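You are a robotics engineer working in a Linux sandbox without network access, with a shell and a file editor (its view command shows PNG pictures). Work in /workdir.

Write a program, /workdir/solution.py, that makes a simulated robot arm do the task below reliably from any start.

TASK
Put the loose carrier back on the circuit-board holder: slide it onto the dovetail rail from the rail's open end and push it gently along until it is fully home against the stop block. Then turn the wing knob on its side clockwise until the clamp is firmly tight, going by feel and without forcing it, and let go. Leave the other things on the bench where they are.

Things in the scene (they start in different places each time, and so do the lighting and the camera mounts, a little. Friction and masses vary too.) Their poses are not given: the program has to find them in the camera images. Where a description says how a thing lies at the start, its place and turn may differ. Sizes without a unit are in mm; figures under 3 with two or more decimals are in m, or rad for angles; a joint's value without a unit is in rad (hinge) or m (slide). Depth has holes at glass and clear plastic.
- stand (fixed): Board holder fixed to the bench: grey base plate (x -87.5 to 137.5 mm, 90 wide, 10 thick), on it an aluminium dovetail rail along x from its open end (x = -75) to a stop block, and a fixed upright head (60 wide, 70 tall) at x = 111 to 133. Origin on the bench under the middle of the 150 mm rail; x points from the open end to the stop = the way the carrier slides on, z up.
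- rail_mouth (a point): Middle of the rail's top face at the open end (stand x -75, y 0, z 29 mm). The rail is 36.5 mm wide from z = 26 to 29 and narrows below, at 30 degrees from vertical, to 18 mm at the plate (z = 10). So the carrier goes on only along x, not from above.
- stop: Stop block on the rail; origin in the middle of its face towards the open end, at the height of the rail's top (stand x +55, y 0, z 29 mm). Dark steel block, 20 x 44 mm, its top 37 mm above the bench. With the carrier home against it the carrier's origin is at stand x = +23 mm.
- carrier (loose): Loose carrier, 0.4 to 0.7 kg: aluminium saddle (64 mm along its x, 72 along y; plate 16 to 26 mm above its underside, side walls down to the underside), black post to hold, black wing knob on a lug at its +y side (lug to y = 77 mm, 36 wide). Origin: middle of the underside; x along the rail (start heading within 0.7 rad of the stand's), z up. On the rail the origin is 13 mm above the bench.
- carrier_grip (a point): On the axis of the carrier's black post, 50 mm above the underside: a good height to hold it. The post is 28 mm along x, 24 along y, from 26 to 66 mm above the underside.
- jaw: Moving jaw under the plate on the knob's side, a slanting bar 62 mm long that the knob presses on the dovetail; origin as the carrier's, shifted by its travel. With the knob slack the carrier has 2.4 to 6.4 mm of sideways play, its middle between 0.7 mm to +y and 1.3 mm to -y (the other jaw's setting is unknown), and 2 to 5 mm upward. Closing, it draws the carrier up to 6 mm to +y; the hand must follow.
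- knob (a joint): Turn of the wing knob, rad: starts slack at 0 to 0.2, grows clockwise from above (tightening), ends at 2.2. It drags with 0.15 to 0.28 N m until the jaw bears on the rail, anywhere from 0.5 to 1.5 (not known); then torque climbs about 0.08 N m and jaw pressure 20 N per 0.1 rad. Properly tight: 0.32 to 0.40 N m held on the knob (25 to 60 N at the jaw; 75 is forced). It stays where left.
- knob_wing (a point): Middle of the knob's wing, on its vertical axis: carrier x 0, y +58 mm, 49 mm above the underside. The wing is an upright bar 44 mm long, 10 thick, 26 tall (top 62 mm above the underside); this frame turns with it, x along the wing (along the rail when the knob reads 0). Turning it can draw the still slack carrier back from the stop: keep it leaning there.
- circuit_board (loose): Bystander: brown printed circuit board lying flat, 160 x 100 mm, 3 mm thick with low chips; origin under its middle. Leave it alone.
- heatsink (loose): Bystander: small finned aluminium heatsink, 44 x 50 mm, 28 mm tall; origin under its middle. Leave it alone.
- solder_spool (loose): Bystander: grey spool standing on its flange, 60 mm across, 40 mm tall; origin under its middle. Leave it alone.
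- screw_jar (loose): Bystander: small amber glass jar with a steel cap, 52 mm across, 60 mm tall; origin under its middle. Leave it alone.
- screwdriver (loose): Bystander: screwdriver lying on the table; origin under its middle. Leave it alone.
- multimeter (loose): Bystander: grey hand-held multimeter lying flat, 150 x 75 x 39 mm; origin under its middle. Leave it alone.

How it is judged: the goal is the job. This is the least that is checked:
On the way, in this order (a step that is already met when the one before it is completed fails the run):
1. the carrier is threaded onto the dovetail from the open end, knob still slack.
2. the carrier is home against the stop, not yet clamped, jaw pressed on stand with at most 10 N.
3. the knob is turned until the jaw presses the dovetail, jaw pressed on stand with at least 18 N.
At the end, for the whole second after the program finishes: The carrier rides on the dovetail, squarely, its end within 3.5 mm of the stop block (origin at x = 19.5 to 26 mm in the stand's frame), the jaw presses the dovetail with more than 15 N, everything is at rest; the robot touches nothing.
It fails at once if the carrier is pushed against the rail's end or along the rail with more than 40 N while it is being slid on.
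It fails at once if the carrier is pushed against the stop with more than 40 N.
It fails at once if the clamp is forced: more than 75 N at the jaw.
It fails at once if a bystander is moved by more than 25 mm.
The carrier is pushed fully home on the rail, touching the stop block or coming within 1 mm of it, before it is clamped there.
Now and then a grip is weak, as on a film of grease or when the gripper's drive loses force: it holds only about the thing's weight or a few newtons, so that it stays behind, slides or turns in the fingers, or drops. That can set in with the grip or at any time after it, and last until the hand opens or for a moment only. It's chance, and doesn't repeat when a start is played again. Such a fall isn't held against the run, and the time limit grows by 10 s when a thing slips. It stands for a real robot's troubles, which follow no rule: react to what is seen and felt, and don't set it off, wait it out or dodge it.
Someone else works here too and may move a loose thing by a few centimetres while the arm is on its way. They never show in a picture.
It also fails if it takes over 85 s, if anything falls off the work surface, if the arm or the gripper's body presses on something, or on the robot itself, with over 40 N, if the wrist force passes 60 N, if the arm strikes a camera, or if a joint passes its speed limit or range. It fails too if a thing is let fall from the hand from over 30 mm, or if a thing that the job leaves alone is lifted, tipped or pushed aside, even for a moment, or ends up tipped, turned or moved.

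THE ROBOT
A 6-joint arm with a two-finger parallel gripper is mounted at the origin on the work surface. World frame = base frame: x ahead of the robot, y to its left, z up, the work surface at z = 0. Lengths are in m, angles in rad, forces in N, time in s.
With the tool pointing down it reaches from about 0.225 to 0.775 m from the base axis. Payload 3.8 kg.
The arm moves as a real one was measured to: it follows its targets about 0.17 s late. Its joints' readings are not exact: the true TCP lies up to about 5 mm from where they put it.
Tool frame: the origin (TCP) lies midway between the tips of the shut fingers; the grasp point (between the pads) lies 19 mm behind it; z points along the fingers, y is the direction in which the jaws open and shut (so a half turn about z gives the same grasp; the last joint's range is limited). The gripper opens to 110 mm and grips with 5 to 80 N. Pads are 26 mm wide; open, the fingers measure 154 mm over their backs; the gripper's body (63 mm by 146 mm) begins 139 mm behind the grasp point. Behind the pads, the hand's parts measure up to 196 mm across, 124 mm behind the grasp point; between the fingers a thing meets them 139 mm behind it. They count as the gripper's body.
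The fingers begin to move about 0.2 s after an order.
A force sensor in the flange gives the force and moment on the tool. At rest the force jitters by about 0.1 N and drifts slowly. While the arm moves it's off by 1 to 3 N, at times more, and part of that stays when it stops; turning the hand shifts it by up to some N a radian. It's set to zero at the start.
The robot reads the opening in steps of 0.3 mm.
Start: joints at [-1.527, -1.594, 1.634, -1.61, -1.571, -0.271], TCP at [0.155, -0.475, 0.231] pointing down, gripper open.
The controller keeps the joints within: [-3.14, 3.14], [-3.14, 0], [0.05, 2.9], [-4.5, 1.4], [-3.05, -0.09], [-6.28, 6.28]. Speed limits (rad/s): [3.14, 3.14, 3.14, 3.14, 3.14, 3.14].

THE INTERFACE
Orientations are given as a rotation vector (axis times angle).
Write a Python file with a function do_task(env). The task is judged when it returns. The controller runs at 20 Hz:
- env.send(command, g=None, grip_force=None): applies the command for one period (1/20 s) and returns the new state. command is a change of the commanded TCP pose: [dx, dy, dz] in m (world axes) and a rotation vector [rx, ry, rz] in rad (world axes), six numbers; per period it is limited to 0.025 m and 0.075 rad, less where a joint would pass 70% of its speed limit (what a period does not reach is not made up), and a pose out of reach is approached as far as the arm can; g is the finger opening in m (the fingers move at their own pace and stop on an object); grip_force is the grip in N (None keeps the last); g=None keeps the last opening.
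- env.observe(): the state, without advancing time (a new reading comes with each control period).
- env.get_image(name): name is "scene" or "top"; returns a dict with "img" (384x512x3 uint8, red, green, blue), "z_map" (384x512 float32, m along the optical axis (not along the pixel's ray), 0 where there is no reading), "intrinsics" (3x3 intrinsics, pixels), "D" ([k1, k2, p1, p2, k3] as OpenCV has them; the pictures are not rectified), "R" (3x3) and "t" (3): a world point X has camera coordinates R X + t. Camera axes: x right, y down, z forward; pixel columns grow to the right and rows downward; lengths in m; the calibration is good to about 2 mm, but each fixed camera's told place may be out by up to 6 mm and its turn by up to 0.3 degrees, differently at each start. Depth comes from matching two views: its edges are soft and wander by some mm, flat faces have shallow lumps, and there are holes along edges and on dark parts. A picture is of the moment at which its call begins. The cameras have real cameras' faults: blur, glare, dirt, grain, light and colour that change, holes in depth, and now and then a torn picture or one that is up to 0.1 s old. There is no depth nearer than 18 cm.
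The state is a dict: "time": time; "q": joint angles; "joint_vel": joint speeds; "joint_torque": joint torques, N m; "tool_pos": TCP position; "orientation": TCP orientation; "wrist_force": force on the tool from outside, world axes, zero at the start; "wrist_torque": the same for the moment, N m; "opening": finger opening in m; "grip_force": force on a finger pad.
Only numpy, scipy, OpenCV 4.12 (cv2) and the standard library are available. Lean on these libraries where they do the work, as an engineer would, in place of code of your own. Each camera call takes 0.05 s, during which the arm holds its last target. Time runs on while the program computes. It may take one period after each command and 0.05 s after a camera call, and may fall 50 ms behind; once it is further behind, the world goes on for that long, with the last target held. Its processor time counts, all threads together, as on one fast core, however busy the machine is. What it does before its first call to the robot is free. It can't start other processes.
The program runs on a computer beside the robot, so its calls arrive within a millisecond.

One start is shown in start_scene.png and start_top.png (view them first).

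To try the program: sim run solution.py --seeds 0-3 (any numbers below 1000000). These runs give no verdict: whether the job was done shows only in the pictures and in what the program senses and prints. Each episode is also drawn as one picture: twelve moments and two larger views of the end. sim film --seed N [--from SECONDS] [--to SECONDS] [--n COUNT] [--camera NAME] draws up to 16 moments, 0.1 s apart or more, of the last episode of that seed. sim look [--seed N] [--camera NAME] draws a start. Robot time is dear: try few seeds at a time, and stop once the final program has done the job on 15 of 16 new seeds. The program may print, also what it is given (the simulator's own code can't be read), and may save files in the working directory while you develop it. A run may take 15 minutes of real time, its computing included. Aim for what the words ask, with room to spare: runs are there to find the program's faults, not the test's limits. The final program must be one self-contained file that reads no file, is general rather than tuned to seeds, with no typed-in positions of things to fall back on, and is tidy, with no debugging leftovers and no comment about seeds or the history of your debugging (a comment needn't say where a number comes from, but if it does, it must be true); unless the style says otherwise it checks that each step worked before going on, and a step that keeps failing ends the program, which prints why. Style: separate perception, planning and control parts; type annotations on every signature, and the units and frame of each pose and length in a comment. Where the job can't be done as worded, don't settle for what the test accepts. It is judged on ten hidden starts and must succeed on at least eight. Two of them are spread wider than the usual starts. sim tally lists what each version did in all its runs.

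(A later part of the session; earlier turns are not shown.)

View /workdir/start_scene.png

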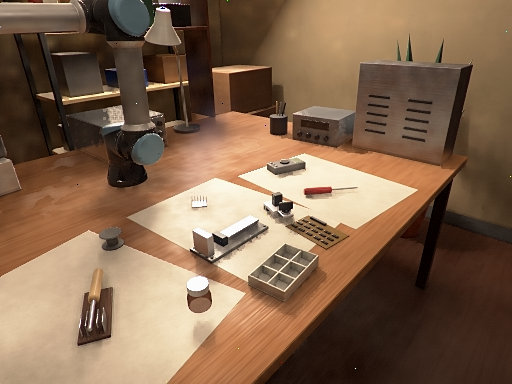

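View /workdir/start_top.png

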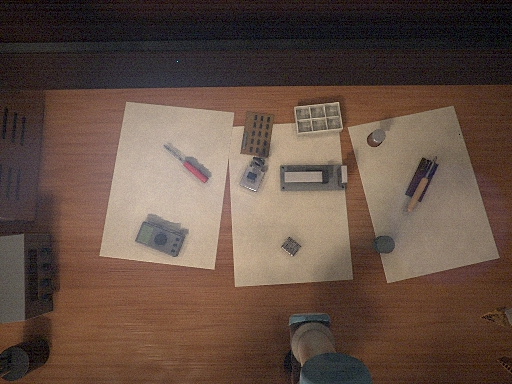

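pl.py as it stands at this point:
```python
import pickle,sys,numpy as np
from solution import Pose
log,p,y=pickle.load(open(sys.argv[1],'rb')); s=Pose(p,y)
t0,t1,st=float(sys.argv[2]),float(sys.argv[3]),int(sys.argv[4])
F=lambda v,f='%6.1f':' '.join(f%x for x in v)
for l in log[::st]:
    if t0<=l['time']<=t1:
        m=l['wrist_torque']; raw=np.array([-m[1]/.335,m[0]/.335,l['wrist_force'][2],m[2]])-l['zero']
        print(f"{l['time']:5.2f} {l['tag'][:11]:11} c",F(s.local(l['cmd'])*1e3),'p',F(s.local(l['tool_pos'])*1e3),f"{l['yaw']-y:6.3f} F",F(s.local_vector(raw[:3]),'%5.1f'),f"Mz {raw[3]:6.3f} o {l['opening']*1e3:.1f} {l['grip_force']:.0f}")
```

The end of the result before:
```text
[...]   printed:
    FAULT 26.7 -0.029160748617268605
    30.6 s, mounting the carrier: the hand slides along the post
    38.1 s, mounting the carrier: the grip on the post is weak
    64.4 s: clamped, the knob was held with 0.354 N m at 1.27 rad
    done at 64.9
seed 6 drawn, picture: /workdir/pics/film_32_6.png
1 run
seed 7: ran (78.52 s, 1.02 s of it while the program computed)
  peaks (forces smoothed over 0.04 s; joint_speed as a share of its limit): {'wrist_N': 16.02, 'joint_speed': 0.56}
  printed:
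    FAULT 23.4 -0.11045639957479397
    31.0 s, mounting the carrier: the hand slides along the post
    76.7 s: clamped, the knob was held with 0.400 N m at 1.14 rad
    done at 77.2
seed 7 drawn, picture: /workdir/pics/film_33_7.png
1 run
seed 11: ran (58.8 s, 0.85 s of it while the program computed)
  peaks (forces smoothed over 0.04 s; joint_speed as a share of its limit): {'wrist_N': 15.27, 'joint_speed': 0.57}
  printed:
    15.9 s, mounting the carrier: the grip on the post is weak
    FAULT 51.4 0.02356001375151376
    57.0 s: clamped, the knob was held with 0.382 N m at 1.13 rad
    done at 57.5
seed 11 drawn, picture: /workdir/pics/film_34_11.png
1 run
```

```bash
cd /workdir; python3 pl.py logs/mouth.pkl 23.8 29 3; echo; python3 pl.py logs/plate.pkl 23 62 10; echo;  python3 pl.py logs/knob.pkl 51 58 4; sim film --seed 4 --from 24 --to 32 --n 8
```

View /workdir/pics/film_31_4.png

```text
23.94 slide_home  c  -92.2   -0.5   49.7 p  -96.2   -1.0   49.1  0.000 F  -0.2   0.4  -0.9 Mz  0.016 o 21.9 60
24.09 slide_home  c  -87.8   -0.4   49.7 p  -92.3   -0.9   49.1  0.000 F   0.0   0.4  -0.0 Mz  0.010 o 21.9 60
24.24 slide_home  c  -83.3   -0.4   49.7 p  -88.0   -0.9   49.1  0.000 F  -0.0   0.4  -0.8 Mz  0.000 o 21.9 60
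24.39 abandon_car c  -86.5   -0.9   49.1 p  -84.5   -0.4   49.6  0.000 F   0.6   0.2   5.2 Mz -0.013 o 24.5 0
24.54 abandon_car c  -88.7   -0.9   49.1 p  -85.9   -0.7   49.3 -0.000 F   0.3   0.5   0.3 Mz -0.001 o 24.8 0
24.69 abandon_car c  -93.1   -0.9   49.1 p  -88.6   -0.7   49.2 -0.000 F   0.4   0.7   0.4 Mz  0.025 o 24.8 0
24.84 abandon_car c  -97.6   -0.9   49.1 p  -92.8   -0.8   49.1 -0.000 F   0.4   0.5   0.1 Mz  0.003 o 24.8 0
24.99 abandon_car c -102.1   -0.9   49.1 p  -97.2   -0.8   49.1 -0.000 F   0.2   0.3   0.5 Mz  0.021 o 24.8 0
25.14 abandon_car c -106.5   -0.9   49.1 p -101.7   -0.8   49.1 -0.000 F  -0.1   0.3   0.1 Mz  0.021 o 24.8 0
25.29 abandon_car c -111.0   -0.9   49.1 p -106.1   -0.8   49.1 -0.000 F  -0.2  -0.0   0.4 Mz  0.008 o 24.8 0
25.44 abandon_car c -115.4   -0.9   49.1 p -110.6   -0.9   49.1 -0.000 F  -0.3  -0.0  -0.2 Mz  0.004 o 24.8 0
25.59 abandon_car c -119.9   -0.9   49.1 p -115.1   -0.9   49.1 -0.000 F  -0.4  -0.2  -0.0 Mz  0.019 o 24.8 0
25.74 abandon_car c -124.3   -0.9   49.1 p -119.5   -0.9   49.1 -0.000 F  -0.4  -0.1   0.3 Mz  0.024 o 24.8 0
25.89 abandon_car c -128.8   -0.9   49.1 p -124.0   -0.9   49.1 -0.000 F  -0.4  -0.1   1.5 Mz  0.033 o 24.8 0
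26.04 abandon_car c -133.2   -0.9   49.1 p -128.4   -0.9   49.1  0.000 F  -0.5  -0.1   0.6 Mz  0.017 o 24.8 0
26.19 abandon_car c -137.7   -0.9   49.1 p -132.9   -0.9   49.1  0.000 F  -0.4  -0.1  -0.2 Mz  0.018 o 24.8 0
26.34 abandon_car c -141.4   -0.9   49.1 p -137.4   -0.9   49.1 -0.000 F  -0.4  -0.2  -0.9 Mz  0.010 o 24.8 0
26.49 abandon_car c -141.4   -0.9   49.1 p -140.5   -0.9   49.1  0.000 F  -0.5  -0.2  -0.2 Mz  0.001 o 24.8 0
26.64 abandon_car c -141.4   -0.9   49.1 p -141.2   -0.9   49.1  0.000 F  -0.4  -0.2   0.2 Mz -0.002 o 24.8 0
26.79 abandon_car c -141.4   -0.9   49.1 p -141.3   -0.9   49.1  0.000 F  -0.4  -0.2   0.3 Mz  0.001 o 24.8 0
26.94 abandon_car c -141.4   -0.9   49.1 p -141.4   -0.9   49.1  0.000 F  -0.4  -0.2   0.1 Mz  0.010 o 24.8 0
27.09 abandon_car c -141.4   -0.9   47.3 p -141.4   -0.9   48.7  0.000 F  -0.0   0.1   0.7 Mz  0.003 o 24.8 0
27.24 abandon_car c -141.4   -0.9   45.5 p -141.4   -0.9   47.3  0.000 F  -0.0   0.1   0.8 Mz -0.001 o 24.8 0
27.39 abandon_car c -141.4   -0.9   43.7 p -141.4   -0.9   45.6 -0.000 F  -0.0   0.1   1.4 Mz  0.004 o 24.8 0
27.54 abandon_car c -141.4   -0.9   41.9 p -141.4   -0.9   43.8  0.000 F  -0.0   0.1   1.1 Mz  0.010 o 24.8 0
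27.69 abandon_car c -141.4   -0.9   40.1 p -141.4   -0.9   42.0  0.000 F  -0.0   0.1   1.0 Mz -0.001 o 24.8 0
27.84 abandon_car c -141.4   -0.9   38.3 p -141.4   -0.9   40.2  0.000 F  -0.0   0.1   1.1 Mz -0.001 o 24.8 0
27.99 abandon_car c -141.4   -0.9   36.5 p -141.4   -0.9   38.4  0.000 F   0.1   0.1   0.6 Mz -0.015 o 24.8 0
28.14 abandon_car c -141.4   -0.9   34.7 p -141.4   -0.9   36.6 -0.000 F   0.0   0.0  -0.0 Mz  0.022 o 24.8 0
28.29 abandon_car c -141.4   -0.9   32.9 p -141.4   -0.9   34.8  0.000 F   0.1   0.1  -0.0 Mz  0.009 o 24.8 0
28.44 abandon_car c -141.4   -0.9   31.1 p -141.4   -0.9   33.0  0.000 F   0.1   0.1   0.5 Mz  0.008 o 24.8 0
28.59 abandon_car c -141.4   -0.9   30.5 p -141.4   -0.9   31.3  0.000 F   0.1   0.1   0.7 Mz  0.012 o 24.8 0
28.74 abandon_car c -141.4   -0.9   30.5 p -141.4   -0.9   30.6 -0.000 F   0.1   0.0   0.6 Mz -0.007 o 33.1 0
28.89 abandon_car c -141.4   -0.9   33.2 p -141.4   -0.9   30.5 -0.000 F   0.1   0.1   0.7 Mz  0.009 o 41.8 0

23.46 thread      c -108.0   -0.6   49.3 p -109.5   -1.0   48.8 -0.000 F   0.0  -0.1  -0.9 Mz  0.014 o 21.9 60
23.96 thread      c -103.2   -0.6   49.3 p -104.7   -0.6   49.3  0.000 F   0.1   0.1   3.7 Mz  0.005 o 21.9 60
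24.46 thread      c  -98.3   -0.6   49.3 p  -99.9   -0.6   49.3  0.000 F   0.1   0.1   4.3 Mz  0.013 o 21.9 60
24.96 slide_home  c  -87.6   -0.6   49.4 p  -92.3   -0.6   49.3  0.000 F  -0.0   0.2   6.1 Mz -0.013 o 21.9 60
25.46 slide_home  c  -72.6   -0.6   49.7 p  -77.4   -0.6   49.6 -0.000 F   0.0   0.0   5.6 Mz  0.005 o 21.9 60
25.96 slide_home  c  -57.5    0.0   49.9 p  -62.4   -0.2   49.9 -0.000 F   0.0   0.0   4.9 Mz  0.012 o 21.9 60
26.46 slide_home  c  -42.5    0.8   50.1 p  -47.3    0.6   50.1 -0.000 F   0.0   0.1   4.7 Mz -0.009 o 21.9 60
26.96 slide_home  c  -27.4    1.6   50.3 p  -32.3    1.3   50.3 -0.000 F   0.0   0.1   4.7 Mz  0.000 o 21.9 60
27.46 slide_home  c  -12.4    2.4   50.5 p  -17.3    2.1   50.5  0.000 F   0.1   0.1   4.6 Mz -0.013 o 21.9 60
27.96 slide_home  c    2.7    3.1   50.7 p   -2.2    2.9   50.6  0.000 F   0.0   0.1   4.7 Mz -0.009 o 21.9 60
28.46 slide_home  c   16.0    3.9   50.9 p   12.5    3.7   50.9 -0.000 F   0.1   0.0   4.7 Mz  0.012 o 21.9 60
28.96 slide_home  c   20.3    4.7   51.1 p   19.2    4.4   51.1 -0.000 F  -0.0   0.1   5.0 Mz -0.012 o 21.9 60
29.46 slide_home  c   23.8    5.5   51.3 p   22.7    5.2   51.3  0.000 F   0.0   0.1   5.0 Mz -0.008 o 21.9 60
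29.96 slide_home  c   27.3    6.2   51.5 p   26.2    6.0   51.4 -0.000 F   0.0   0.1   5.0 Mz  0.004 o 21.9 60
30.46 slide_home  c   30.8    7.0   51.7 p   29.7    6.7   51.6 -0.000 F  -0.0   0.0   5.6 Mz  0.006 o 21.9 60
30.96 slide_home  c   34.3    7.8   51.9 p   33.2    7.5   51.9 -0.000 F  -0.0   0.1   4.6 Mz -0.003 o 21.9 60
31.46 abandon_car c   33.2    7.5   60.5 p   33.2    7.4   52.3 -0.000 F  -0.0   0.1   3.7 Mz -0.005 o 41.8 0
31.96 hover_over_ c   61.2    5.4  102.0 p   38.8    7.3   97.5  0.000 F  -0.7   0.2   4.7 Mz -0.007 o 42.0 0
32.46 hover_over_ c  248.8   -8.5  128.8 p  186.3   -2.3  119.9  0.000 F   0.0   0.1   6.0 Mz -0.017 o 42.0 0
32.96 hover_over_ c  327.2  -14.3  140.0 p  322.2  -13.7  139.2 -0.001 F   0.6   0.0   5.0 Mz  0.000 o 42.0 0
34.17 hover_over_ c  247.8  -11.5  132.4 p  296.4  -12.8  137.0  0.000 F   1.0   0.1   5.6 Mz  0.016 o 42.0 0
34.67 hover_over_ c   49.4   -4.4  113.3 p  113.1   -5.0  119.5  0.009 F   0.1   0.0   5.7 Mz  0.006 o 42.0 0
35.17 hover_over_ c -106.6    1.1   98.3 p  -73.5    1.0  101.6  0.019 F  -0.7   0.1   4.6 Mz  0.020 o 42.0 0
35.92 grasp_carri c -109.4    1.2   96.3 p -109.4    1.2   98.0  0.021 F  -0.0  -0.0   0.3 Mz -0.002 o 42.0 0
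36.42 grasp_carri c -109.4    1.2   77.4 p -109.4    1.2   81.5  0.021 F  -0.0  -0.1   0.2 Mz  0.006 o 42.0 0
36.92 grasp_carri c -109.4    1.2   62.7 p -109.4    1.2   67.4  0.021 F  -0.1  -0.1   0.5 Mz -0.003 o 42.0 0
37.42 grasp_carri c -109.4    1.2   48.1 p -109.4    1.2   52.8  0.021 F  -0.1  -0.1   1.2 Mz -0.005 o 42.0 0
37.92 grasp_carri c -109.4    1.2   41.5 p -109.4    1.2   41.8  0.021 F  -0.0  -0.0  -0.4 Mz -0.005 o 42.0 0
38.42 grasp_carri c -109.4    1.2   41.5 p -109.5    1.2   41.5  0.021 F  -1.1   1.0  -2.2 Mz  0.028 o 21.6 60
38.92 abandon_car c -111.6    1.2   41.5 p -109.6    1.2   41.5  0.021 F   1.0  -0.1   0.4 Mz -0.016 o 21.6 60
39.42 abandon_car c -126.2    1.2   41.5 p -121.4    1.1   41.3  0.021 F   0.9  -0.1   0.2 Mz -0.016 o 21.6 60
39.92 abandon_car c -140.0    1.2   41.5 p -136.0    1.1   41.3  0.021 F   0.8  -0.3   0.9 Mz -0.016 o 21.6 60
40.42 abandon_car c -140.0    1.2   41.5 p -139.9    1.1   41.3  0.021 F   0.9  -0.2  -0.1 Mz -0.017 o 21.6 60
40.92 abandon_car c -140.0    1.2   39.7 p -140.1    1.7   40.6  0.021 F   0.9  -2.9  13.7 Mz  0.034 o 21.6 60
41.42 abandon_car c -140.0    1.2   94.4 p -140.0    1.2   63.6  0.021 F  -0.6   0.1   0.2 Mz  0.011 o 42.0 0
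41.92 hover_over_ c  -45.7   23.9  110.4 p  -97.9   11.8  103.4  0.022 F  -1.3  -0.1  -0.9 Mz  0.012 o 42.0 0
42.42 hover_over_ c  140.3   68.6  134.7 p   82.0   56.0  127.2  0.021 F  -0.4  -0.0   1.5 Mz  0.003 o 42.0 0
42.92 hover_over_ c  180.7   78.3  140.0 p  179.2   78.0  139.7  0.021 F  -0.3   0.0   0.4 Mz  0.018 o 42.0 0
44.17 hover_over_ c   67.5   51.3  125.2 p  123.0   65.3  132.4  0.019 F  -0.1   0.2   0.1 Mz  0.006 o 42.0 0
44.67 hover_over_ c -113.2    8.4  101.5 p  -60.5   22.3  108.5  0.013 F  -0.9  -0.0  -0.0 Mz  0.010 o 42.0 0
45.17 hover_over_ c -140.2    1.9   98.0 p -139.3    2.1   98.1  0.010 F  -0.7   0.0   0.0 Mz  0.018 o 42.0 0
45.92 grasp_carri c -140.2    1.9   75.3 p -140.1    1.9   79.0  0.010 F  -0.0  -0.0   0.8 Mz  0.001 o 42.0 0
46.42 grasp_carri c -140.2    1.9   60.6 p -140.2    2.0   65.3  0.010 F  -0.0  -0.0   1.3 Mz  0.011 o 42.0 0
46.92 grasp_carri c -140.2    1.9   46.0 p -140.2    2.0   50.7  0.010 F  -0.0   0.0   0.2 Mz -0.021 o 42.0 0
47.42 grasp_carri c -140.2    1.9   35.0 p -140.2    1.9   36.5  0.010 F  -0.1  -0.0   0.8 Mz  0.001 o 42.0 0
47.92 grasp_carri c -140.2    1.9   35.0 p -140.2    1.9   35.0  0.010 F  -0.0   0.1  -0.1 Mz  0.002 o 42.0 0
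48.42 carry_to_mo c -140.2    1.9   38.7 p -140.2    1.8   35.1  0.010 F  -0.1   0.4  -4.2 Mz -0.001 o 21.9 60
48.92 carry_to_mo c -140.2    1.9   57.0 p -140.1    1.7   55.6  0.010 F   0.0  -0.1  -4.9 Mz  0.011 o 21.9 60
49.42 carry_to_mo c -140.0   -1.0   56.3 p -140.0   -0.4   56.5  0.005 F   0.0  -0.1   0.7 Mz  0.014 o 21.9 60
49.92 carry_to_mo c -137.8   -1.0   53.0 p -139.7   -1.4   52.6  0.000 F  -0.1   0.0   0.7 Mz -0.005 o 21.9 60
50.42 carry_to_mo c -123.4   -1.0   53.0 p -127.9   -1.4   52.5  0.000 F  -0.0   0.0   2.2 Mz -0.002 o 21.9 60
50.92 carry_to_mo c -112.5   -1.0   53.0 p -114.0   -1.4   52.5 -0.000 F   0.2  -0.0   1.2 Mz  0.014 o 21.9 60
51.42 feel_plate  c -112.5   -1.0   52.1 p -112.4   -1.4   52.4 -0.000 F  -0.0   0.0   0.1 Mz -0.018 o 21.9 60
51.92 feel_plate  c -112.5   -1.0   49.1 p -112.4   -1.4   49.6  0.000 F  -0.0   0.1   0.2 Mz -0.007 o 21.9 60
52.42 feel_plate  c -112.5   -1.0   46.1 p -112.4   -1.4   46.6 -0.000 F   0.0   0.0   0.5 Mz -0.011 o 21.9 60
52.92 thread      c -112.5   -1.0   46.1 p -112.5   -0.9   44.8  0.000 F   0.7  -0.7   7.2 Mz -0.023 o 21.9 60
53.42 thread      c -112.5   -1.0   49.0 p -112.5   -1.4   48.5  0.000 F   0.0  -0.1  -0.5 Mz -0.013 o 21.9 60
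53.92 thread      c -110.9   -0.6   49.5 p -112.1   -1.0   49.0  0.000 F  -0.1   0.0   0.3 Mz  0.017 o 21.9 60
54.42 thread      c -106.1   -0.6   49.5 p -107.6   -1.0   49.0 -0.000 F   0.0   0.0  -0.6 Mz -0.003 o 21.9 60
54.92 thread      c -101.2   -0.6   49.5 p -102.7   -1.0   49.0 -0.000 F   0.1   0.0  -1.3 Mz -0.006 o 21.9 60
55.42 slide_home  c  -96.6   -0.6   49.5 p  -98.3   -1.0   49.1 -0.000 F  -0.1   0.3  -1.0 Mz  0.001 o 21.9 60
55.92 slide_home  c  -81.7   -0.5   49.5 p  -86.5   -0.9   49.1  0.000 F   0.0   0.3  -0.4 Mz -0.012 o 21.9 60
56.42 slide_home  c  -66.8   -0.3   49.5 p  -71.5   -0.8   49.1 -0.000 F  -0.0   0.3  -0.3 Mz -0.011 o 21.9 60
56.92 slide_home  c  -51.8    0.5   49.5 p  -56.5   -0.1   49.1 -0.000 F   0.1   0.0  -0.1 Mz -0.016 o 21.9 60
57.42 slide_home  c  -36.8    1.3   49.5 p  -41.5    0.6   49.1 -0.000 F   0.0   0.1  -1.4 Mz -0.011 o 21.9 60
57.92 slide_home  c  -21.7    2.1   49.5 p  -26.5    1.4   49.1 -0.000 F   0.1   0.1  -0.5 Mz -0.000 o 21.9 60
58.42 slide_home  c   -6.7    2.8   49.5 p  -11.5    2.0   49.0  0.000 F  -0.1  -0.8  -0.7 Mz  0.019 o 21.9 60
58.92 slide_home  c    8.0    3.1   49.5 p    3.3    2.3   48.9  0.000 F  -0.3  -1.8  -2.3 Mz  0.056 o 21.9 60
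59.42 slide_home  c   17.9    3.3   49.5 p   15.7    2.4   48.8  0.000 F  -0.3  -2.1  -1.2 Mz  0.036 o 21.9 60
59.92 slide_home  c   21.3    3.4   49.5 p   20.1    2.5   48.8  0.000 F  -0.3  -2.3  -0.7 Mz  0.039 o 21.9 60
60.42 slide_home  c   24.6    3.4   49.5 p   23.4    2.5   48.8  0.000 F  -1.8  -2.2  -1.6 Mz  0.073 o 21.9 60
60.92 slide_home  c   25.5    3.4   49.5 p   24.0    2.5   48.8  0.001 F -11.0  -2.5  -0.9 Mz  0.187 o 21.9 60
61.42 let_go_at_h c   24.0    2.5   48.8 p   23.8    2.3   48.6  0.001 F   0.1   0.3   4.9 Mz -0.006 o 30.8 0
61.92 sweep_senso c   24.0    2.5   98.0 p   24.0    3.0   84.7  0.001 F   0.1   0.2   7.0 Mz -0.008 o 42.0 0

51.10 close_jaw   c   24.2   63.0   56.0 p   23.6   61.0   54.9 -0.428 F  -2.9 -14.2  -0.4 Mz  0.284 o 6.0 60
51.30 close_jaw   c   24.3   63.0   56.0 p   23.6   61.0   54.9 -0.498 F  -3.3 -14.4  -0.6 Mz  0.273 o 6.0 60
51.50 close_jaw   c   24.3   63.0   56.0 p   23.6   60.9   54.9 -0.568 F  -3.4 -14.3  -1.2 Mz  0.264 o 6.0 60
51.70 close_jaw   c   24.3   63.0   56.0 p   23.6   61.0   54.9 -0.638 F  -2.8 -13.4  -1.6 Mz  0.233 o 6.0 60
51.90 close_jaw   c   24.3   63.0   56.0 p   23.7   61.0   54.9 -0.708 F  -2.8 -13.6  -1.8 Mz  0.291 o 6.0 60
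52.10 close_jaw   c   24.4   63.1   56.0 p   23.6   61.0   54.9 -0.778 F  -3.5 -13.8  -1.3 Mz  0.298 o 6.0 60
52.30 close_jaw   c   24.4   63.1   56.0 p   23.6   61.0   54.8 -0.848 F  -3.8 -14.1  -0.3 Mz  0.328 o 6.0 60
52.50 reseat      c   24.6   62.6   56.0 p   23.6   60.9   54.9 -0.913 F  -4.2 -14.4  -0.5 Mz  0.347 o 6.0 60
52.70 reseat      c   25.1   61.8   56.0 p   23.7   60.6   55.0 -0.892 F  -6.3 -11.8   0.0 Mz  0.201 o 6.0 60
52.90 reseat      c   25.4   61.1   56.0 p   23.9   60.3   55.2 -0.810 F  -8.6  -9.1   1.5 Mz -0.055 o 6.0 60
53.10 reseat      c   25.5   60.7   56.0 p   24.0   60.0   55.3 -0.735 F -10.4  -6.6   1.4 Mz -0.213 o 6.0 60
53.30 clamp       c   25.6   60.5   56.0 p   24.0   59.9   55.4 -0.719 F -10.9  -5.1   0.9 Mz -0.243 o 6.0 60
53.50 clamp       c   25.6   60.3   56.0 p   24.0   59.7   55.4 -0.748 F -10.5  -4.5   1.3 Mz -0.102 o 6.0 60
53.70 clamp       c   25.6   60.2   56.0 p   24.1   59.6   55.5 -0.804 F -10.1  -4.4   1.4 Mz  0.047 o 6.0 60
53.90 clamp       c   25.7   60.1   56.0 p   24.3   59.5   55.5 -0.863 F  -9.5  -4.6   0.9 Mz  0.208 o 6.0 60
54.10 clamp       c   25.8   60.0   56.0 p   24.4   59.5   55.5 -0.923 F  -9.7  -4.5   2.2 Mz  0.327 o 6.0 60
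54.30 clamp       c   25.9   59.9   56.0 p   24.4   59.4   55.6 -0.981 F -10.3  -4.7   2.0 Mz  0.353 o 6.0 60
54.50 clamp       c   26.0   59.7   56.0 p   24.4   59.3   55.6 -1.022 F -10.9  -4.7   3.6 Mz  0.355 o 6.0 60
54.70 clamp       c   26.0   59.6   56.0 p   24.4   59.2   55.7 -1.049 F -11.1  -4.4   4.3 Mz  0.369 o 6.0 60
54.90 clamp       c   25.9   59.5   56.0 p   24.4   59.2   55.7 -1.070 F -11.2  -4.1   3.9 Mz  0.390 o 6.0 60
55.10 clamp       c   25.9   59.5   56.0 p   24.4   59.1   55.7 -1.090 F -11.3  -3.9   3.9 Mz  0.386 o 6.0 60
55.30 clamp       c   25.3   59.2   56.0 p   24.2   59.1   55.8 -1.109 F -10.7  -3.4   4.1 Mz  0.397 o 6.0 60
55.50 clamp       c   24.5   59.0   56.0 p   23.9   59.0   55.9 -1.116 F  -7.7  -1.9   3.2 Mz  0.385 o 6.0 60
55.70 clamp       c   24.0   58.9   56.0 p   23.6   58.9   56.0 -1.117 F  -4.9  -0.5   1.5 Mz  0.390 o 6.0 60
55.90 tighten     c   23.9   58.9   56.0 p   23.5   58.9   56.0 -1.122 F  -3.2   0.1   0.1 Mz  0.398 o 6.0 60
56.10 tighten     c   23.9   58.9   56.0 p   23.4   58.9   56.0 -1.125 F  -2.9   0.2   0.6 Mz  0.419 o 6.0 60
56.30 tighten     c   23.9   58.9   56.0 p   23.4   58.9   56.0 -1.125 F  -2.9   0.2   0.1 Mz  0.397 o 9.2 18
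56.50 tighten     c   23.9   58.9   56.0 p   23.8   58.8   56.0 -1.125 F   0.1   0.1  -0.6 Mz  0.009 o 25.9 0
56.70 tighten     c   23.9   58.9   56.0 p   23.9   58.9   56.0 -1.126 F   0.1   0.1  -0.4 Mz  0.016 o 30.0 0
56.90 tighten     c   23.9   58.9   56.0 p   23.9   58.8   56.0 -1.126 F   0.1   0.1  -0.8 Mz  0.005 o 30.0 0
57.10 run         c   23.9   58.9   84.0 p   23.7   58.5   59.3 -1.126 F   0.1   0.1  -1.5 Mz  0.044 o 30.0 0
57.30 run         c   23.9   58.9   98.0 p   24.0   59.4   88.0 -1.126 F   0.0   0.1   0.7 Mz -0.005 o 30.0 0
57.50 run         c   23.9   58.9   98.0 p   23.9   59.0   97.0 -1.126 F   0.1   0.1  -0.1 Mz  0.028 o 30.0 0
picture: /workdir/pics/part_0_4.png
```

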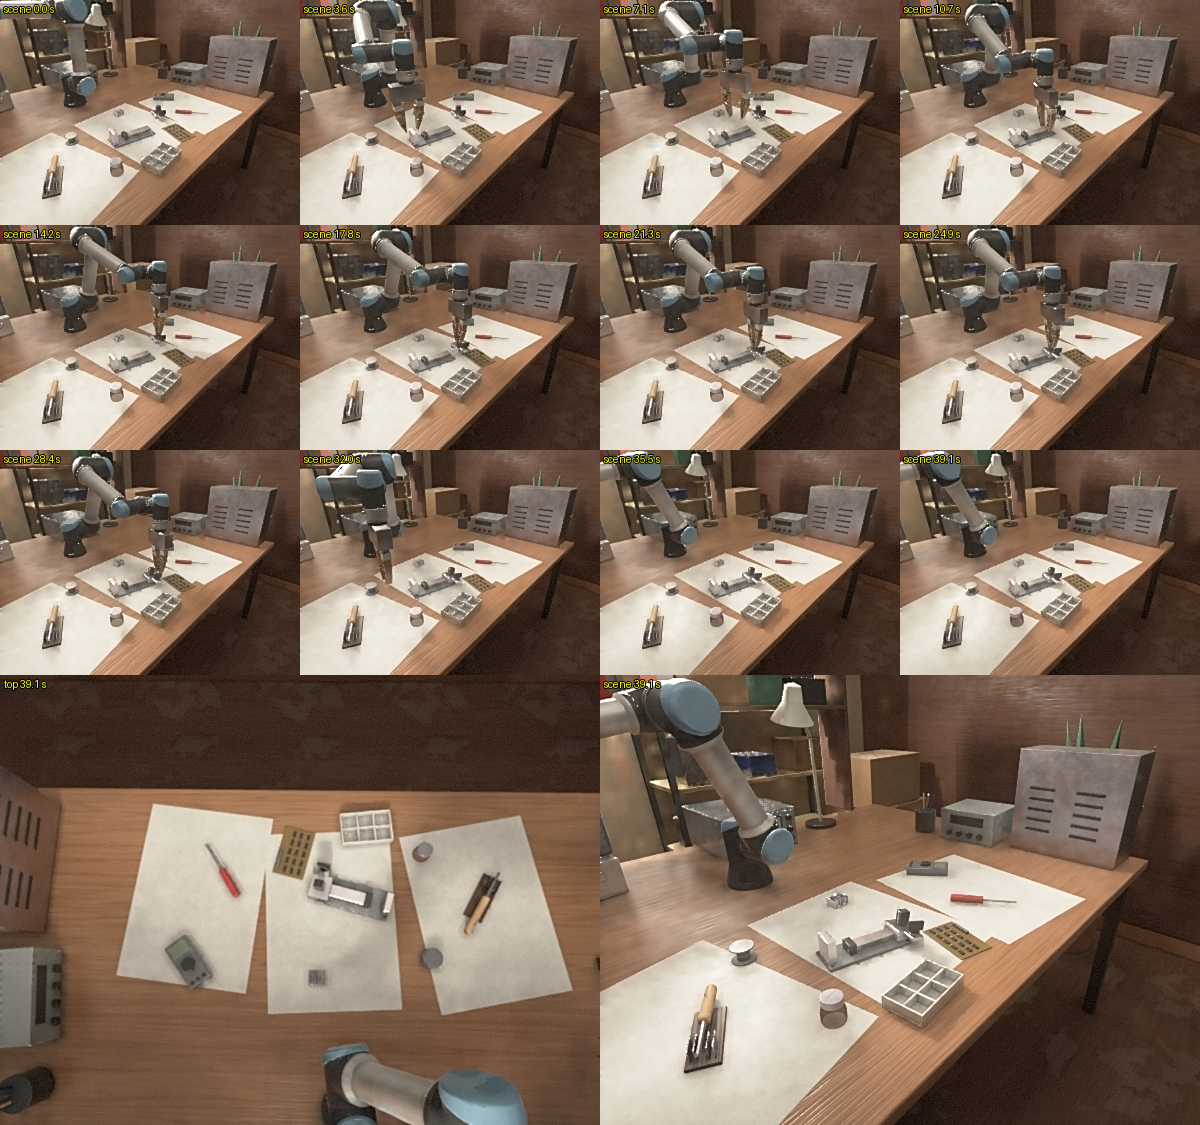

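```bash
cd /workdir; python3 pl.py logs/rail.pkl 44 66 3 | grep -vE "sweep|hover"
```

```text
44.09 grasp_carri c  -19.1    1.3   59.0 p  -19.2    1.4   63.7  0.000 F  -0.1   0.0   0.4 Mz -0.002 o 42.0 0
44.24 grasp_carri c  -19.1    1.3   54.6 p  -19.1    1.4   59.3  0.000 F  -0.1   0.0   0.5 Mz  0.007 o 42.0 0
44.39 grasp_carri c  -19.1    1.3   50.2 p  -19.2    1.4   54.9  0.000 F  -0.2  -0.0   0.2 Mz  0.000 o 42.0 0
44.54 grasp_carri c  -19.1    1.3   48.0 p  -19.2    1.3   50.6  0.000 F  -0.0   0.1   0.8 Mz  0.010 o 42.0 0
44.69 grasp_carri c  -19.1    1.3   48.0 p  -19.2    1.3   48.5  0.000 F  -0.0   0.1   1.0 Mz -0.005 o 42.0 0
44.84 grasp_carri c  -19.1    1.3   48.0 p  -19.2    1.3   48.1  0.000 F  -0.0   0.1   1.3 Mz -0.010 o 42.0 0
44.99 grasp_carri c  -19.1    1.3   48.0 p  -19.2    1.3   48.0  0.000 F   0.0   0.0  -0.1 Mz  0.002 o 42.0 0
45.14 grasp_carri c  -19.1    1.3   48.0 p  -19.1    1.4   48.0  0.000 F   0.0   0.0   0.0 Mz -0.009 o 42.0 0
45.29 grasp_carri c  -19.1    1.3   48.0 p  -19.2    1.4   48.0  0.000 F  -0.1  -0.0  -0.0 Mz  0.008 o 21.3 60
45.44 grasp_carri c  -19.1    1.3   48.0 p  -19.2    1.4   48.0  0.000 F  -0.0   0.1   0.1 Mz  0.028 o 21.3 60
45.59 mount_carri c  -19.1    1.3   48.0 p  -19.1    1.4   48.0  0.000 F  -0.0   0.1   0.3 Mz  0.020 o 21.3 60
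45.74 slide_home  c  -17.6    1.4   48.0 p  -19.1    1.4   48.0  0.000 F  -0.2   0.0  -0.0 Mz  0.010 o 21.3 60
45.89 slide_home  c  -13.5    1.6   48.0 p  -17.5    1.4   48.0  0.000 F  -1.1  -0.0  -0.2 Mz  0.005 o 21.3 60
46.04 slide_home  c   -9.5    1.9   48.0 p  -13.9    1.7   48.0  0.000 F  -1.1  -0.0  -0.5 Mz  0.023 o 21.3 60
46.19 slide_home  c   -5.5    2.1   48.0 p   -9.9    1.9   48.0  0.000 F  -1.1  -0.2  -0.9 Mz  0.010 o 21.3 60
46.34 slide_home  c   -1.5    2.3   48.0 p   -5.9    2.1   48.0  0.000 F  -1.0  -0.2  -1.5 Mz  0.001 o 21.3 60
46.49 slide_home  c    2.5    2.5   48.0 p   -2.0    2.3   48.0  0.000 F  -1.1  -0.0  -0.9 Mz  0.000 o 21.3 60
46.64 slide_home  c    6.5    2.7   48.0 p    2.1    2.5   48.0  0.000 F  -1.1  -0.1  -0.8 Mz  0.006 o 21.3 60
46.79 slide_home  c   10.5    2.9   48.0 p    6.1    2.7   48.0  0.000 F  -1.1  -0.1  -1.0 Mz -0.022 o 21.3 60
46.94 slide_home  c   13.9    3.1   48.0 p   10.0    3.0   48.0  0.000 F  -1.0  -0.1  -2.1 Mz  0.010 o 21.3 60
47.09 slide_home  c   16.2    3.4   48.0 p   13.3    3.2   48.0  0.000 F  -1.1  -0.2  -1.8 Mz -0.022 o 21.3 60
47.24 slide_home  c   17.6    3.6   48.0 p   15.7    3.4   48.0  0.000 F  -1.0  -0.1  -1.3 Mz -0.015 o 21.3 60
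47.39 slide_home  c   18.6    3.8   48.0 p   17.3    3.6   48.0  0.000 F  -1.1  -0.2  -1.4 Mz  0.007 o 21.3 60
47.54 slide_home  c   19.5    4.0   48.0 p   18.3    3.8   48.0  0.000 F  -1.1  -0.3  -0.9 Mz -0.004 o 21.3 60
47.69 slide_home  c   20.4    4.2   48.0 p   19.2    3.9   48.0  0.000 F  -1.6  -1.2   0.3 Mz  0.028 o 21.3 60
47.84 slide_home  c   21.3    4.2   48.0 p   20.1    4.0   48.0  0.000 F  -2.3  -2.2   1.5 Mz  0.064 o 21.3 60
47.99 slide_home  c   22.1    4.3   48.0 p   20.9    4.1   48.0  0.000 F  -2.4  -2.6   2.0 Mz  0.071 o 21.3 60
48.14 slide_home  c   22.9    4.2   48.0 p   21.7    4.1   48.0  0.000 F  -2.5  -2.7   2.2 Mz  0.078 o 21.3 60
48.29 slide_home  c   23.7    4.2   48.0 p   22.5    4.1   48.0  0.000 F  -2.4  -2.5   2.1 Mz  0.086 o 21.3 60
48.44 slide_home  c   24.5    4.2   48.0 p   23.3    4.1   48.0  0.000 F  -2.4  -2.4   1.9 Mz  0.082 o 21.3 60
48.59 slide_home  c   25.2    4.2   48.0 p   23.7    4.1   48.0  0.000 F  -6.3  -2.7   2.7 Mz  0.103 o 21.3 60
48.74 slide_home  c   25.4    4.2   48.0 p   23.9    4.1   48.0  0.001 F  -9.0  -3.0   4.1 Mz  0.077 o 21.3 60
48.89 slide_home  c   25.5    4.2   48.0 p   24.0    4.1   48.0  0.001 F -10.1  -3.0   4.1 Mz  0.107 o 21.3 60
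49.04 let_go_at_h c   24.0    4.1   48.1 p   23.9    4.0   48.1  0.001 F  -8.3  -2.2   2.2 Mz  0.110 o 21.3 60
49.19 let_go_at_h c   24.0    4.1   48.1 p   23.7    4.0   48.0  0.001 F  -4.1  -0.9  -0.0 Mz  0.021 o 21.3 60
49.34 let_go_at_h c   24.0    4.1   48.1 p   23.6    4.0   48.0  0.001 F  -3.3  -0.8  -0.4 Mz  0.031 o 21.3 60
49.49 let_go_at_h c   24.0    4.1   48.1 p   24.0    4.1   48.0  0.001 F  -0.1  -0.1  -1.5 Mz -0.018 o 38.0 0
49.64 let_go_at_h c   24.0    4.1   57.4 p   24.0    3.9   48.5  0.001 F  -0.1  -0.2  -2.6 Mz  0.014 o 41.8 0
49.79 let_go_at_h c   24.0    4.1   88.6 p   24.0    3.8   60.4  0.001 F  -0.1  -0.2  -2.4 Mz -0.007 o 42.0 0
53.69 tighten     c   23.0   62.1   92.3 p   23.0   62.1   97.7 -0.132 F   0.1  -0.1   0.6 Mz -0.025 o 30.0 0
53.84 tighten     c   23.0   62.1   81.0 p   23.0   62.2   91.1 -0.106 F  -0.0  -0.0  -1.3 Mz -0.008 o 30.0 0
53.99 tighten     c   23.0   62.1   81.0 p   23.0   62.0   83.3 -0.101 F  -0.0  -0.1  -2.1 Mz  0.014 o 30.0 0
54.14 tighten     c   23.0   62.1   80.3 p   23.0   62.0   81.4 -0.100 F   0.0  -0.0   0.5 Mz -0.008 o 30.0 0
54.29 tighten     c   23.0   62.1   75.9 p   23.0   62.1   79.8 -0.100 F  -0.0   0.0   0.7 Mz -0.018 o 30.0 0
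54.44 tighten     c   23.0   62.1   71.4 p   23.0   62.1   76.0 -0.100 F   0.1   0.0   0.5 Mz -0.043 o 30.0 0
54.59 tighten     c   23.0   62.1   67.0 p   23.0   62.1   71.7 -0.100 F  -0.0  -0.1  -0.3 Mz -0.028 o 30.0 0
54.74 tighten     c   23.0   62.1   62.6 p   23.0   62.1   67.3 -0.100 F   0.1  -0.0   0.5 Mz -0.039 o 30.0 0
54.89 tighten     c   23.0   62.1   58.2 p   23.0   62.1   62.9 -0.100 F   0.2  -0.0   1.2 Mz -0.041 o 30.0 0
55.04 tighten     c   23.0   62.1   56.0 p   23.0   62.0   58.6 -0.100 F   0.1  -0.0   0.2 Mz -0.042 o 30.0 0
55.19 tighten     c   23.0   62.1   56.0 p   23.0   62.0   56.5 -0.100 F   0.0   0.0   0.2 Mz -0.036 o 30.0 0
55.34 tighten     c   23.0   62.1   56.0 p   23.0   62.1   56.1 -0.100 F   0.1  -0.0   0.3 Mz -0.033 o 30.0 0
55.49 tighten     c   23.0   62.1   56.0 p   23.0   62.1   56.0 -0.100 F   0.0  -0.0  -0.3 Mz -0.021 o 30.0 0
55.64 tighten     c   23.0   62.1   56.0 p   23.0   62.1   56.0 -0.100 F   0.0   0.0  -0.2 Mz -0.024 o 30.0 0
55.79 tighten     c   23.0   62.1   56.0 p   23.0   62.1   56.0 -0.100 F   0.0   0.0  -0.1 Mz -0.013 o 30.0 0
55.94 tighten     c   23.0   62.1   56.0 p   23.0   62.0   56.0 -0.100 F  -1.6   0.3  -0.4 Mz -0.089 o 8.1 28
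56.09 tighten     c   23.0   62.1   56.0 p   22.9   62.0   56.0 -0.100 F  -1.0  -0.1   0.2 Mz -0.093 o 6.0 60
56.24 close_jaw   c   23.1   62.3   56.0 p   22.8   62.0   56.0 -0.100 F  -0.9  -0.2   0.1 Mz -0.092 o 6.0 60
56.39 close_jaw   c   23.2   63.1   56.0 p   22.8   62.2   55.9 -0.100 F  -1.4  -1.3   0.4 Mz -0.103 o 6.0 60
56.54 close_jaw   c   23.3   63.8   56.0 p   22.8   62.6   55.7 -0.100 F  -2.1  -4.1   0.6 Mz -0.121 o 6.0 60
56.69 close_jaw   c   23.4   64.4   56.0 p   22.9   62.9   55.5 -0.100 F  -2.5  -6.9   1.1 Mz -0.117 o 6.0 60
56.84 close_jaw   c   23.4   64.8   56.0 p   22.9   63.1   55.4 -0.100 F  -2.7  -9.2   1.1 Mz -0.117 o 6.0 60
56.99 close_jaw   c   23.5   65.0   56.0 p   22.9   63.3   55.3 -0.111 F  -2.4 -10.5   0.3 Mz  0.060 o 6.0 60
57.14 close_jaw   c   23.6   65.2   56.0 p   23.1   63.4   55.1 -0.151 F  -1.6 -11.3  -0.6 Mz  0.235 o 6.0 60
57.29 close_jaw   c   23.7   65.4   56.0 p   23.2   63.4   55.0 -0.201 F  -1.7 -12.4  -0.3 Mz  0.245 o 6.0 60
57.44 close_jaw   c   23.8   65.4   56.0 p   23.2   63.5   55.0 -0.253 F  -2.1 -13.1  -1.0 Mz  0.242 o 6.0 60
57.59 close_jaw   c   23.8   65.5   56.0 p   23.2   63.5   55.0 -0.306 F  -2.3 -13.6   0.1 Mz  0.209 o 6.0 60
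57.74 close_jaw   c   23.9   65.5   56.0 p   23.3   63.5   54.9 -0.358 F  -2.7 -13.9   0.4 Mz  0.273 o 6.0 60
57.89 close_jaw   c   23.9   65.5   56.0 p   23.3   63.5   54.9 -0.411 F  -2.8 -14.0   0.0 Mz  0.260 o 6.0 60
58.04 close_jaw   c   24.0   65.5   56.0 p   23.3   63.5   54.9 -0.463 F  -3.0 -14.2   0.4 Mz  0.265 o 6.0 60
58.19 close_jaw   c   24.0   65.5   56.0 p   23.3   63.5   54.9 -0.516 F  -3.2 -14.3   1.1 Mz  0.272 o 6.0 60
58.34 close_jaw   c   24.0   65.5   56.0 p   23.3   63.5   54.9 -0.568 F  -3.3 -14.3  -0.1 Mz  0.286 o 6.0 60
58.49 close_jaw   c   24.0   65.5   56.0 p   23.3   63.4   54.9 -0.621 F  -3.2 -14.1  -0.3 Mz  0.285 o 6.0 60
58.64 close_jaw   c   24.0   65.5   56.0 p   23.3   63.4   54.9 -0.673 F  -3.4 -14.2   0.5 Mz  0.270 o 6.0 60
58.79 close_jaw   c   24.0   65.4   56.0 p   23.2   63.4   54.9 -0.726 F  -3.3 -14.3  -0.3 Mz  0.268 o 6.0 60
58.94 close_jaw   c   24.0   65.4   56.0 p   23.2   63.4   54.9 -0.778 F  -3.4 -14.2  -0.2 Mz  0.313 o 6.0 60
59.09 close_jaw   c   24.0   65.4   56.0 p   23.2   63.4   54.9 -0.831 F  -3.4 -14.3   0.5 Mz  0.347 o 6.0 60
59.24 close_jaw   c   23.9   65.4   56.0 p   23.2   63.4   54.9 -0.883 F  -3.5 -14.3  -0.5 Mz  0.343 o 6.0 60
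59.39 close_jaw   c   23.9   65.4   56.0 p   23.2   63.3   54.9 -0.929 F  -3.5 -14.4   0.2 Mz  0.357 o 6.0 60
59.54 close_jaw   c   23.9   65.4   56.0 p   23.2   63.3   54.9 -0.966 F  -3.6 -14.3  -0.6 Mz  0.339 o 6.0 60
59.69 close_jaw   c   23.9   65.3   56.0 p   23.1   63.3   54.9 -1.003 F  -3.5 -14.4   0.2 Mz  0.345 o 6.0 60
59.84 close_jaw   c   23.9   65.3   56.0 p   23.1   63.3   54.9 -1.045 F  -3.6 -14.3  -0.3 Mz  0.408 o 6.0 60
59.99 close_jaw   c   23.8   65.3   56.0 p   23.1   63.3   54.9 -1.095 F  -3.6 -14.3   0.1 Mz  0.399 o 6.0 60
60.14 reseat      c   24.2   64.6   56.0 p   23.1   63.2   54.9 -1.127 F  -4.0 -13.4   0.3 Mz  0.315 o 6.0 60
60.29 reseat      c   24.6   64.1   56.0 p   23.2   63.0   55.0 -1.097 F  -6.1 -10.9  -0.5 Mz -0.000 o 6.0 60
60.44 reseat      c   24.8   63.7   56.0 p   23.2   62.7   55.1 -1.037 F  -8.2  -8.5  -1.3 Mz -0.199 o 6.0 60
60.59 reseat      c   25.0   63.4   56.0 p   23.3   62.5   55.2 -0.971 F  -9.0  -6.8  -0.7 Mz -0.246 o 6.0 60
60.74 reseat      c   25.0   63.2   56.0 p   23.4   62.4   55.4 -0.933 F  -9.6  -5.8  -0.7 Mz -0.241 o 6.0 60
60.89 clamp       c   25.1   63.0   56.0 p   23.5   62.3   55.5 -0.924 F  -9.7  -4.8  -0.4 Mz -0.146 o 6.0 60
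61.04 clamp       c   25.2   62.9   56.0 p   23.6   62.3   55.5 -0.941 F  -9.3  -4.4  -0.9 Mz  0.028 o 6.0 60
61.19 clamp       c   25.3   62.8   56.0 p   23.9   62.1   55.5 -0.980 F  -7.4  -5.2  -0.1 Mz  0.230 o 6.0 60
61.34 clamp       c   25.5   62.7   56.0 p   24.2   61.9   55.5 -1.023 F  -6.7  -5.8   0.8 Mz  0.355 o 6.0 60
61.49 clamp       c   25.7   62.5   56.0 p   24.2   61.9   55.5 -1.068 F  -8.0  -5.3   1.0 Mz  0.353 o 6.0 60
61.64 clamp       c   25.9   62.4   56.0 p   24.3   61.8   55.6 -1.108 F  -8.9  -4.9   1.1 Mz  0.422 o 6.0 60
61.79 clamp       c   25.9   62.3   56.0 p   24.3   61.7   55.6 -1.143 F  -9.5  -4.7   1.7 Mz  0.396 o 6.0 60
61.94 clamp       c   26.0   62.2   56.0 p   24.3   61.7   55.7 -1.170 F -10.0  -4.4   2.3 Mz  0.445 o 6.0 60
62.09 clamp       c   26.0   62.1   56.0 p   24.3   61.7   55.7 -1.194 F -10.3  -4.2   1.9 Mz  0.437 o 6.0 60
62.24 clamp       c   26.0   62.1   56.0 p   24.4   61.6   55.7 -1.214 F -10.6  -3.9   1.5 Mz  0.485 o 6.0 60
62.39 clamp       c   25.8   62.0   56.0 p   24.3   61.6   55.8 -1.232 F -10.5  -3.8   2.4 Mz  0.458 o 6.0 60
62.54 clamp       c   25.2   61.7   56.0 p   24.2   61.5   55.8 -1.245 F  -9.4  -3.2   2.6 Mz  0.476 o 6.0 60
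62.69 clamp       c   24.6   61.6   56.0 p   24.0   61.4   55.9 -1.249 F  -7.0  -2.5   1.8 Mz  0.475 o 6.0 60
62.84 clamp       c   24.2   61.4   56.0 p   23.8   61.4   55.9 -1.250 F  -5.0  -1.6   1.4 Mz  0.476 o 6.0 60
62.99 clamp       c   23.9   61.4   56.0 p   23.6   61.4   56.0 -1.253 F  -3.5  -0.9   1.0 Mz  0.464 o 6.0 60
63.14 clamp       c   23.7   61.3   56.0 p   23.5   61.3   56.0 -1.258 F  -2.4  -0.4   0.5 Mz  0.496 o 6.0 60
63.29 tighten     c   23.7   61.3   56.0 p   23.4   61.4   56.0 -1.264 F  -1.6   0.0   0.7 Mz  0.498 o 6.0 60
63.44 tighten     c   23.7   61.3   56.0 p   23.3   61.3   56.0 -1.267 F  -1.4   0.1   0.4 Mz  0.483 o 6.0 60
63.59 tighten     c   23.7   61.3   56.0 p   23.4   61.3   56.0 -1.268 F  -1.4   0.1   0.5 Mz  0.508 o 6.0 60
63.74 tighten     c   23.7   61.3   56.0 p   23.3   61.4   56.0 -1.268 F  -1.4   0.0   0.4 Mz  0.490 o 6.0 60
63.89 tighten     c   23.7   61.3   56.0 p   23.4   61.3   56.0 -1.268 F   0.5   0.3  -0.0 Mz  0.159 o 15.3 0
64.04 tighten     c   23.7   61.3   56.0 p   23.6   61.3   56.0 -1.269 F   0.5   0.1   0.1 Mz  0.149 o 29.4 0
64.19 tighten     c   23.7   61.3   56.0 p   23.7   61.3   56.0 -1.269 F   0.6   0.1  -0.3 Mz  0.136 o 30.0 0
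64.34 tighten     c   23.7   61.3   56.0 p   23.7   61.3   56.0 -1.269 F   0.5   0.1  -0.1 Mz  0.146 o 30.0 0
64.49 run         c   23.7   61.3   70.0 p   23.6   61.2   56.7 -1.269 F   0.5   0.0  -1.7 Mz  0.132 o 30.0 0
64.64 run         c   23.7   61.3   98.0 p   23.6   61.2   73.0 -1.269 F   0.5   0.0  -1.3 Mz  0.123 o 30.0 0
64.79 run         c   23.7   61.3   98.0 p   23.7   61.8   92.4 -1.269 F   0.3   0.1   0.7 Mz  0.153 o 30.0 0
64.94 run         c   23.7   61.3   98.0 p   23.7   61.5   97.0 -1.269 F   0.5   0.1  -0.8 Mz  0.134 o 30.0 0
```

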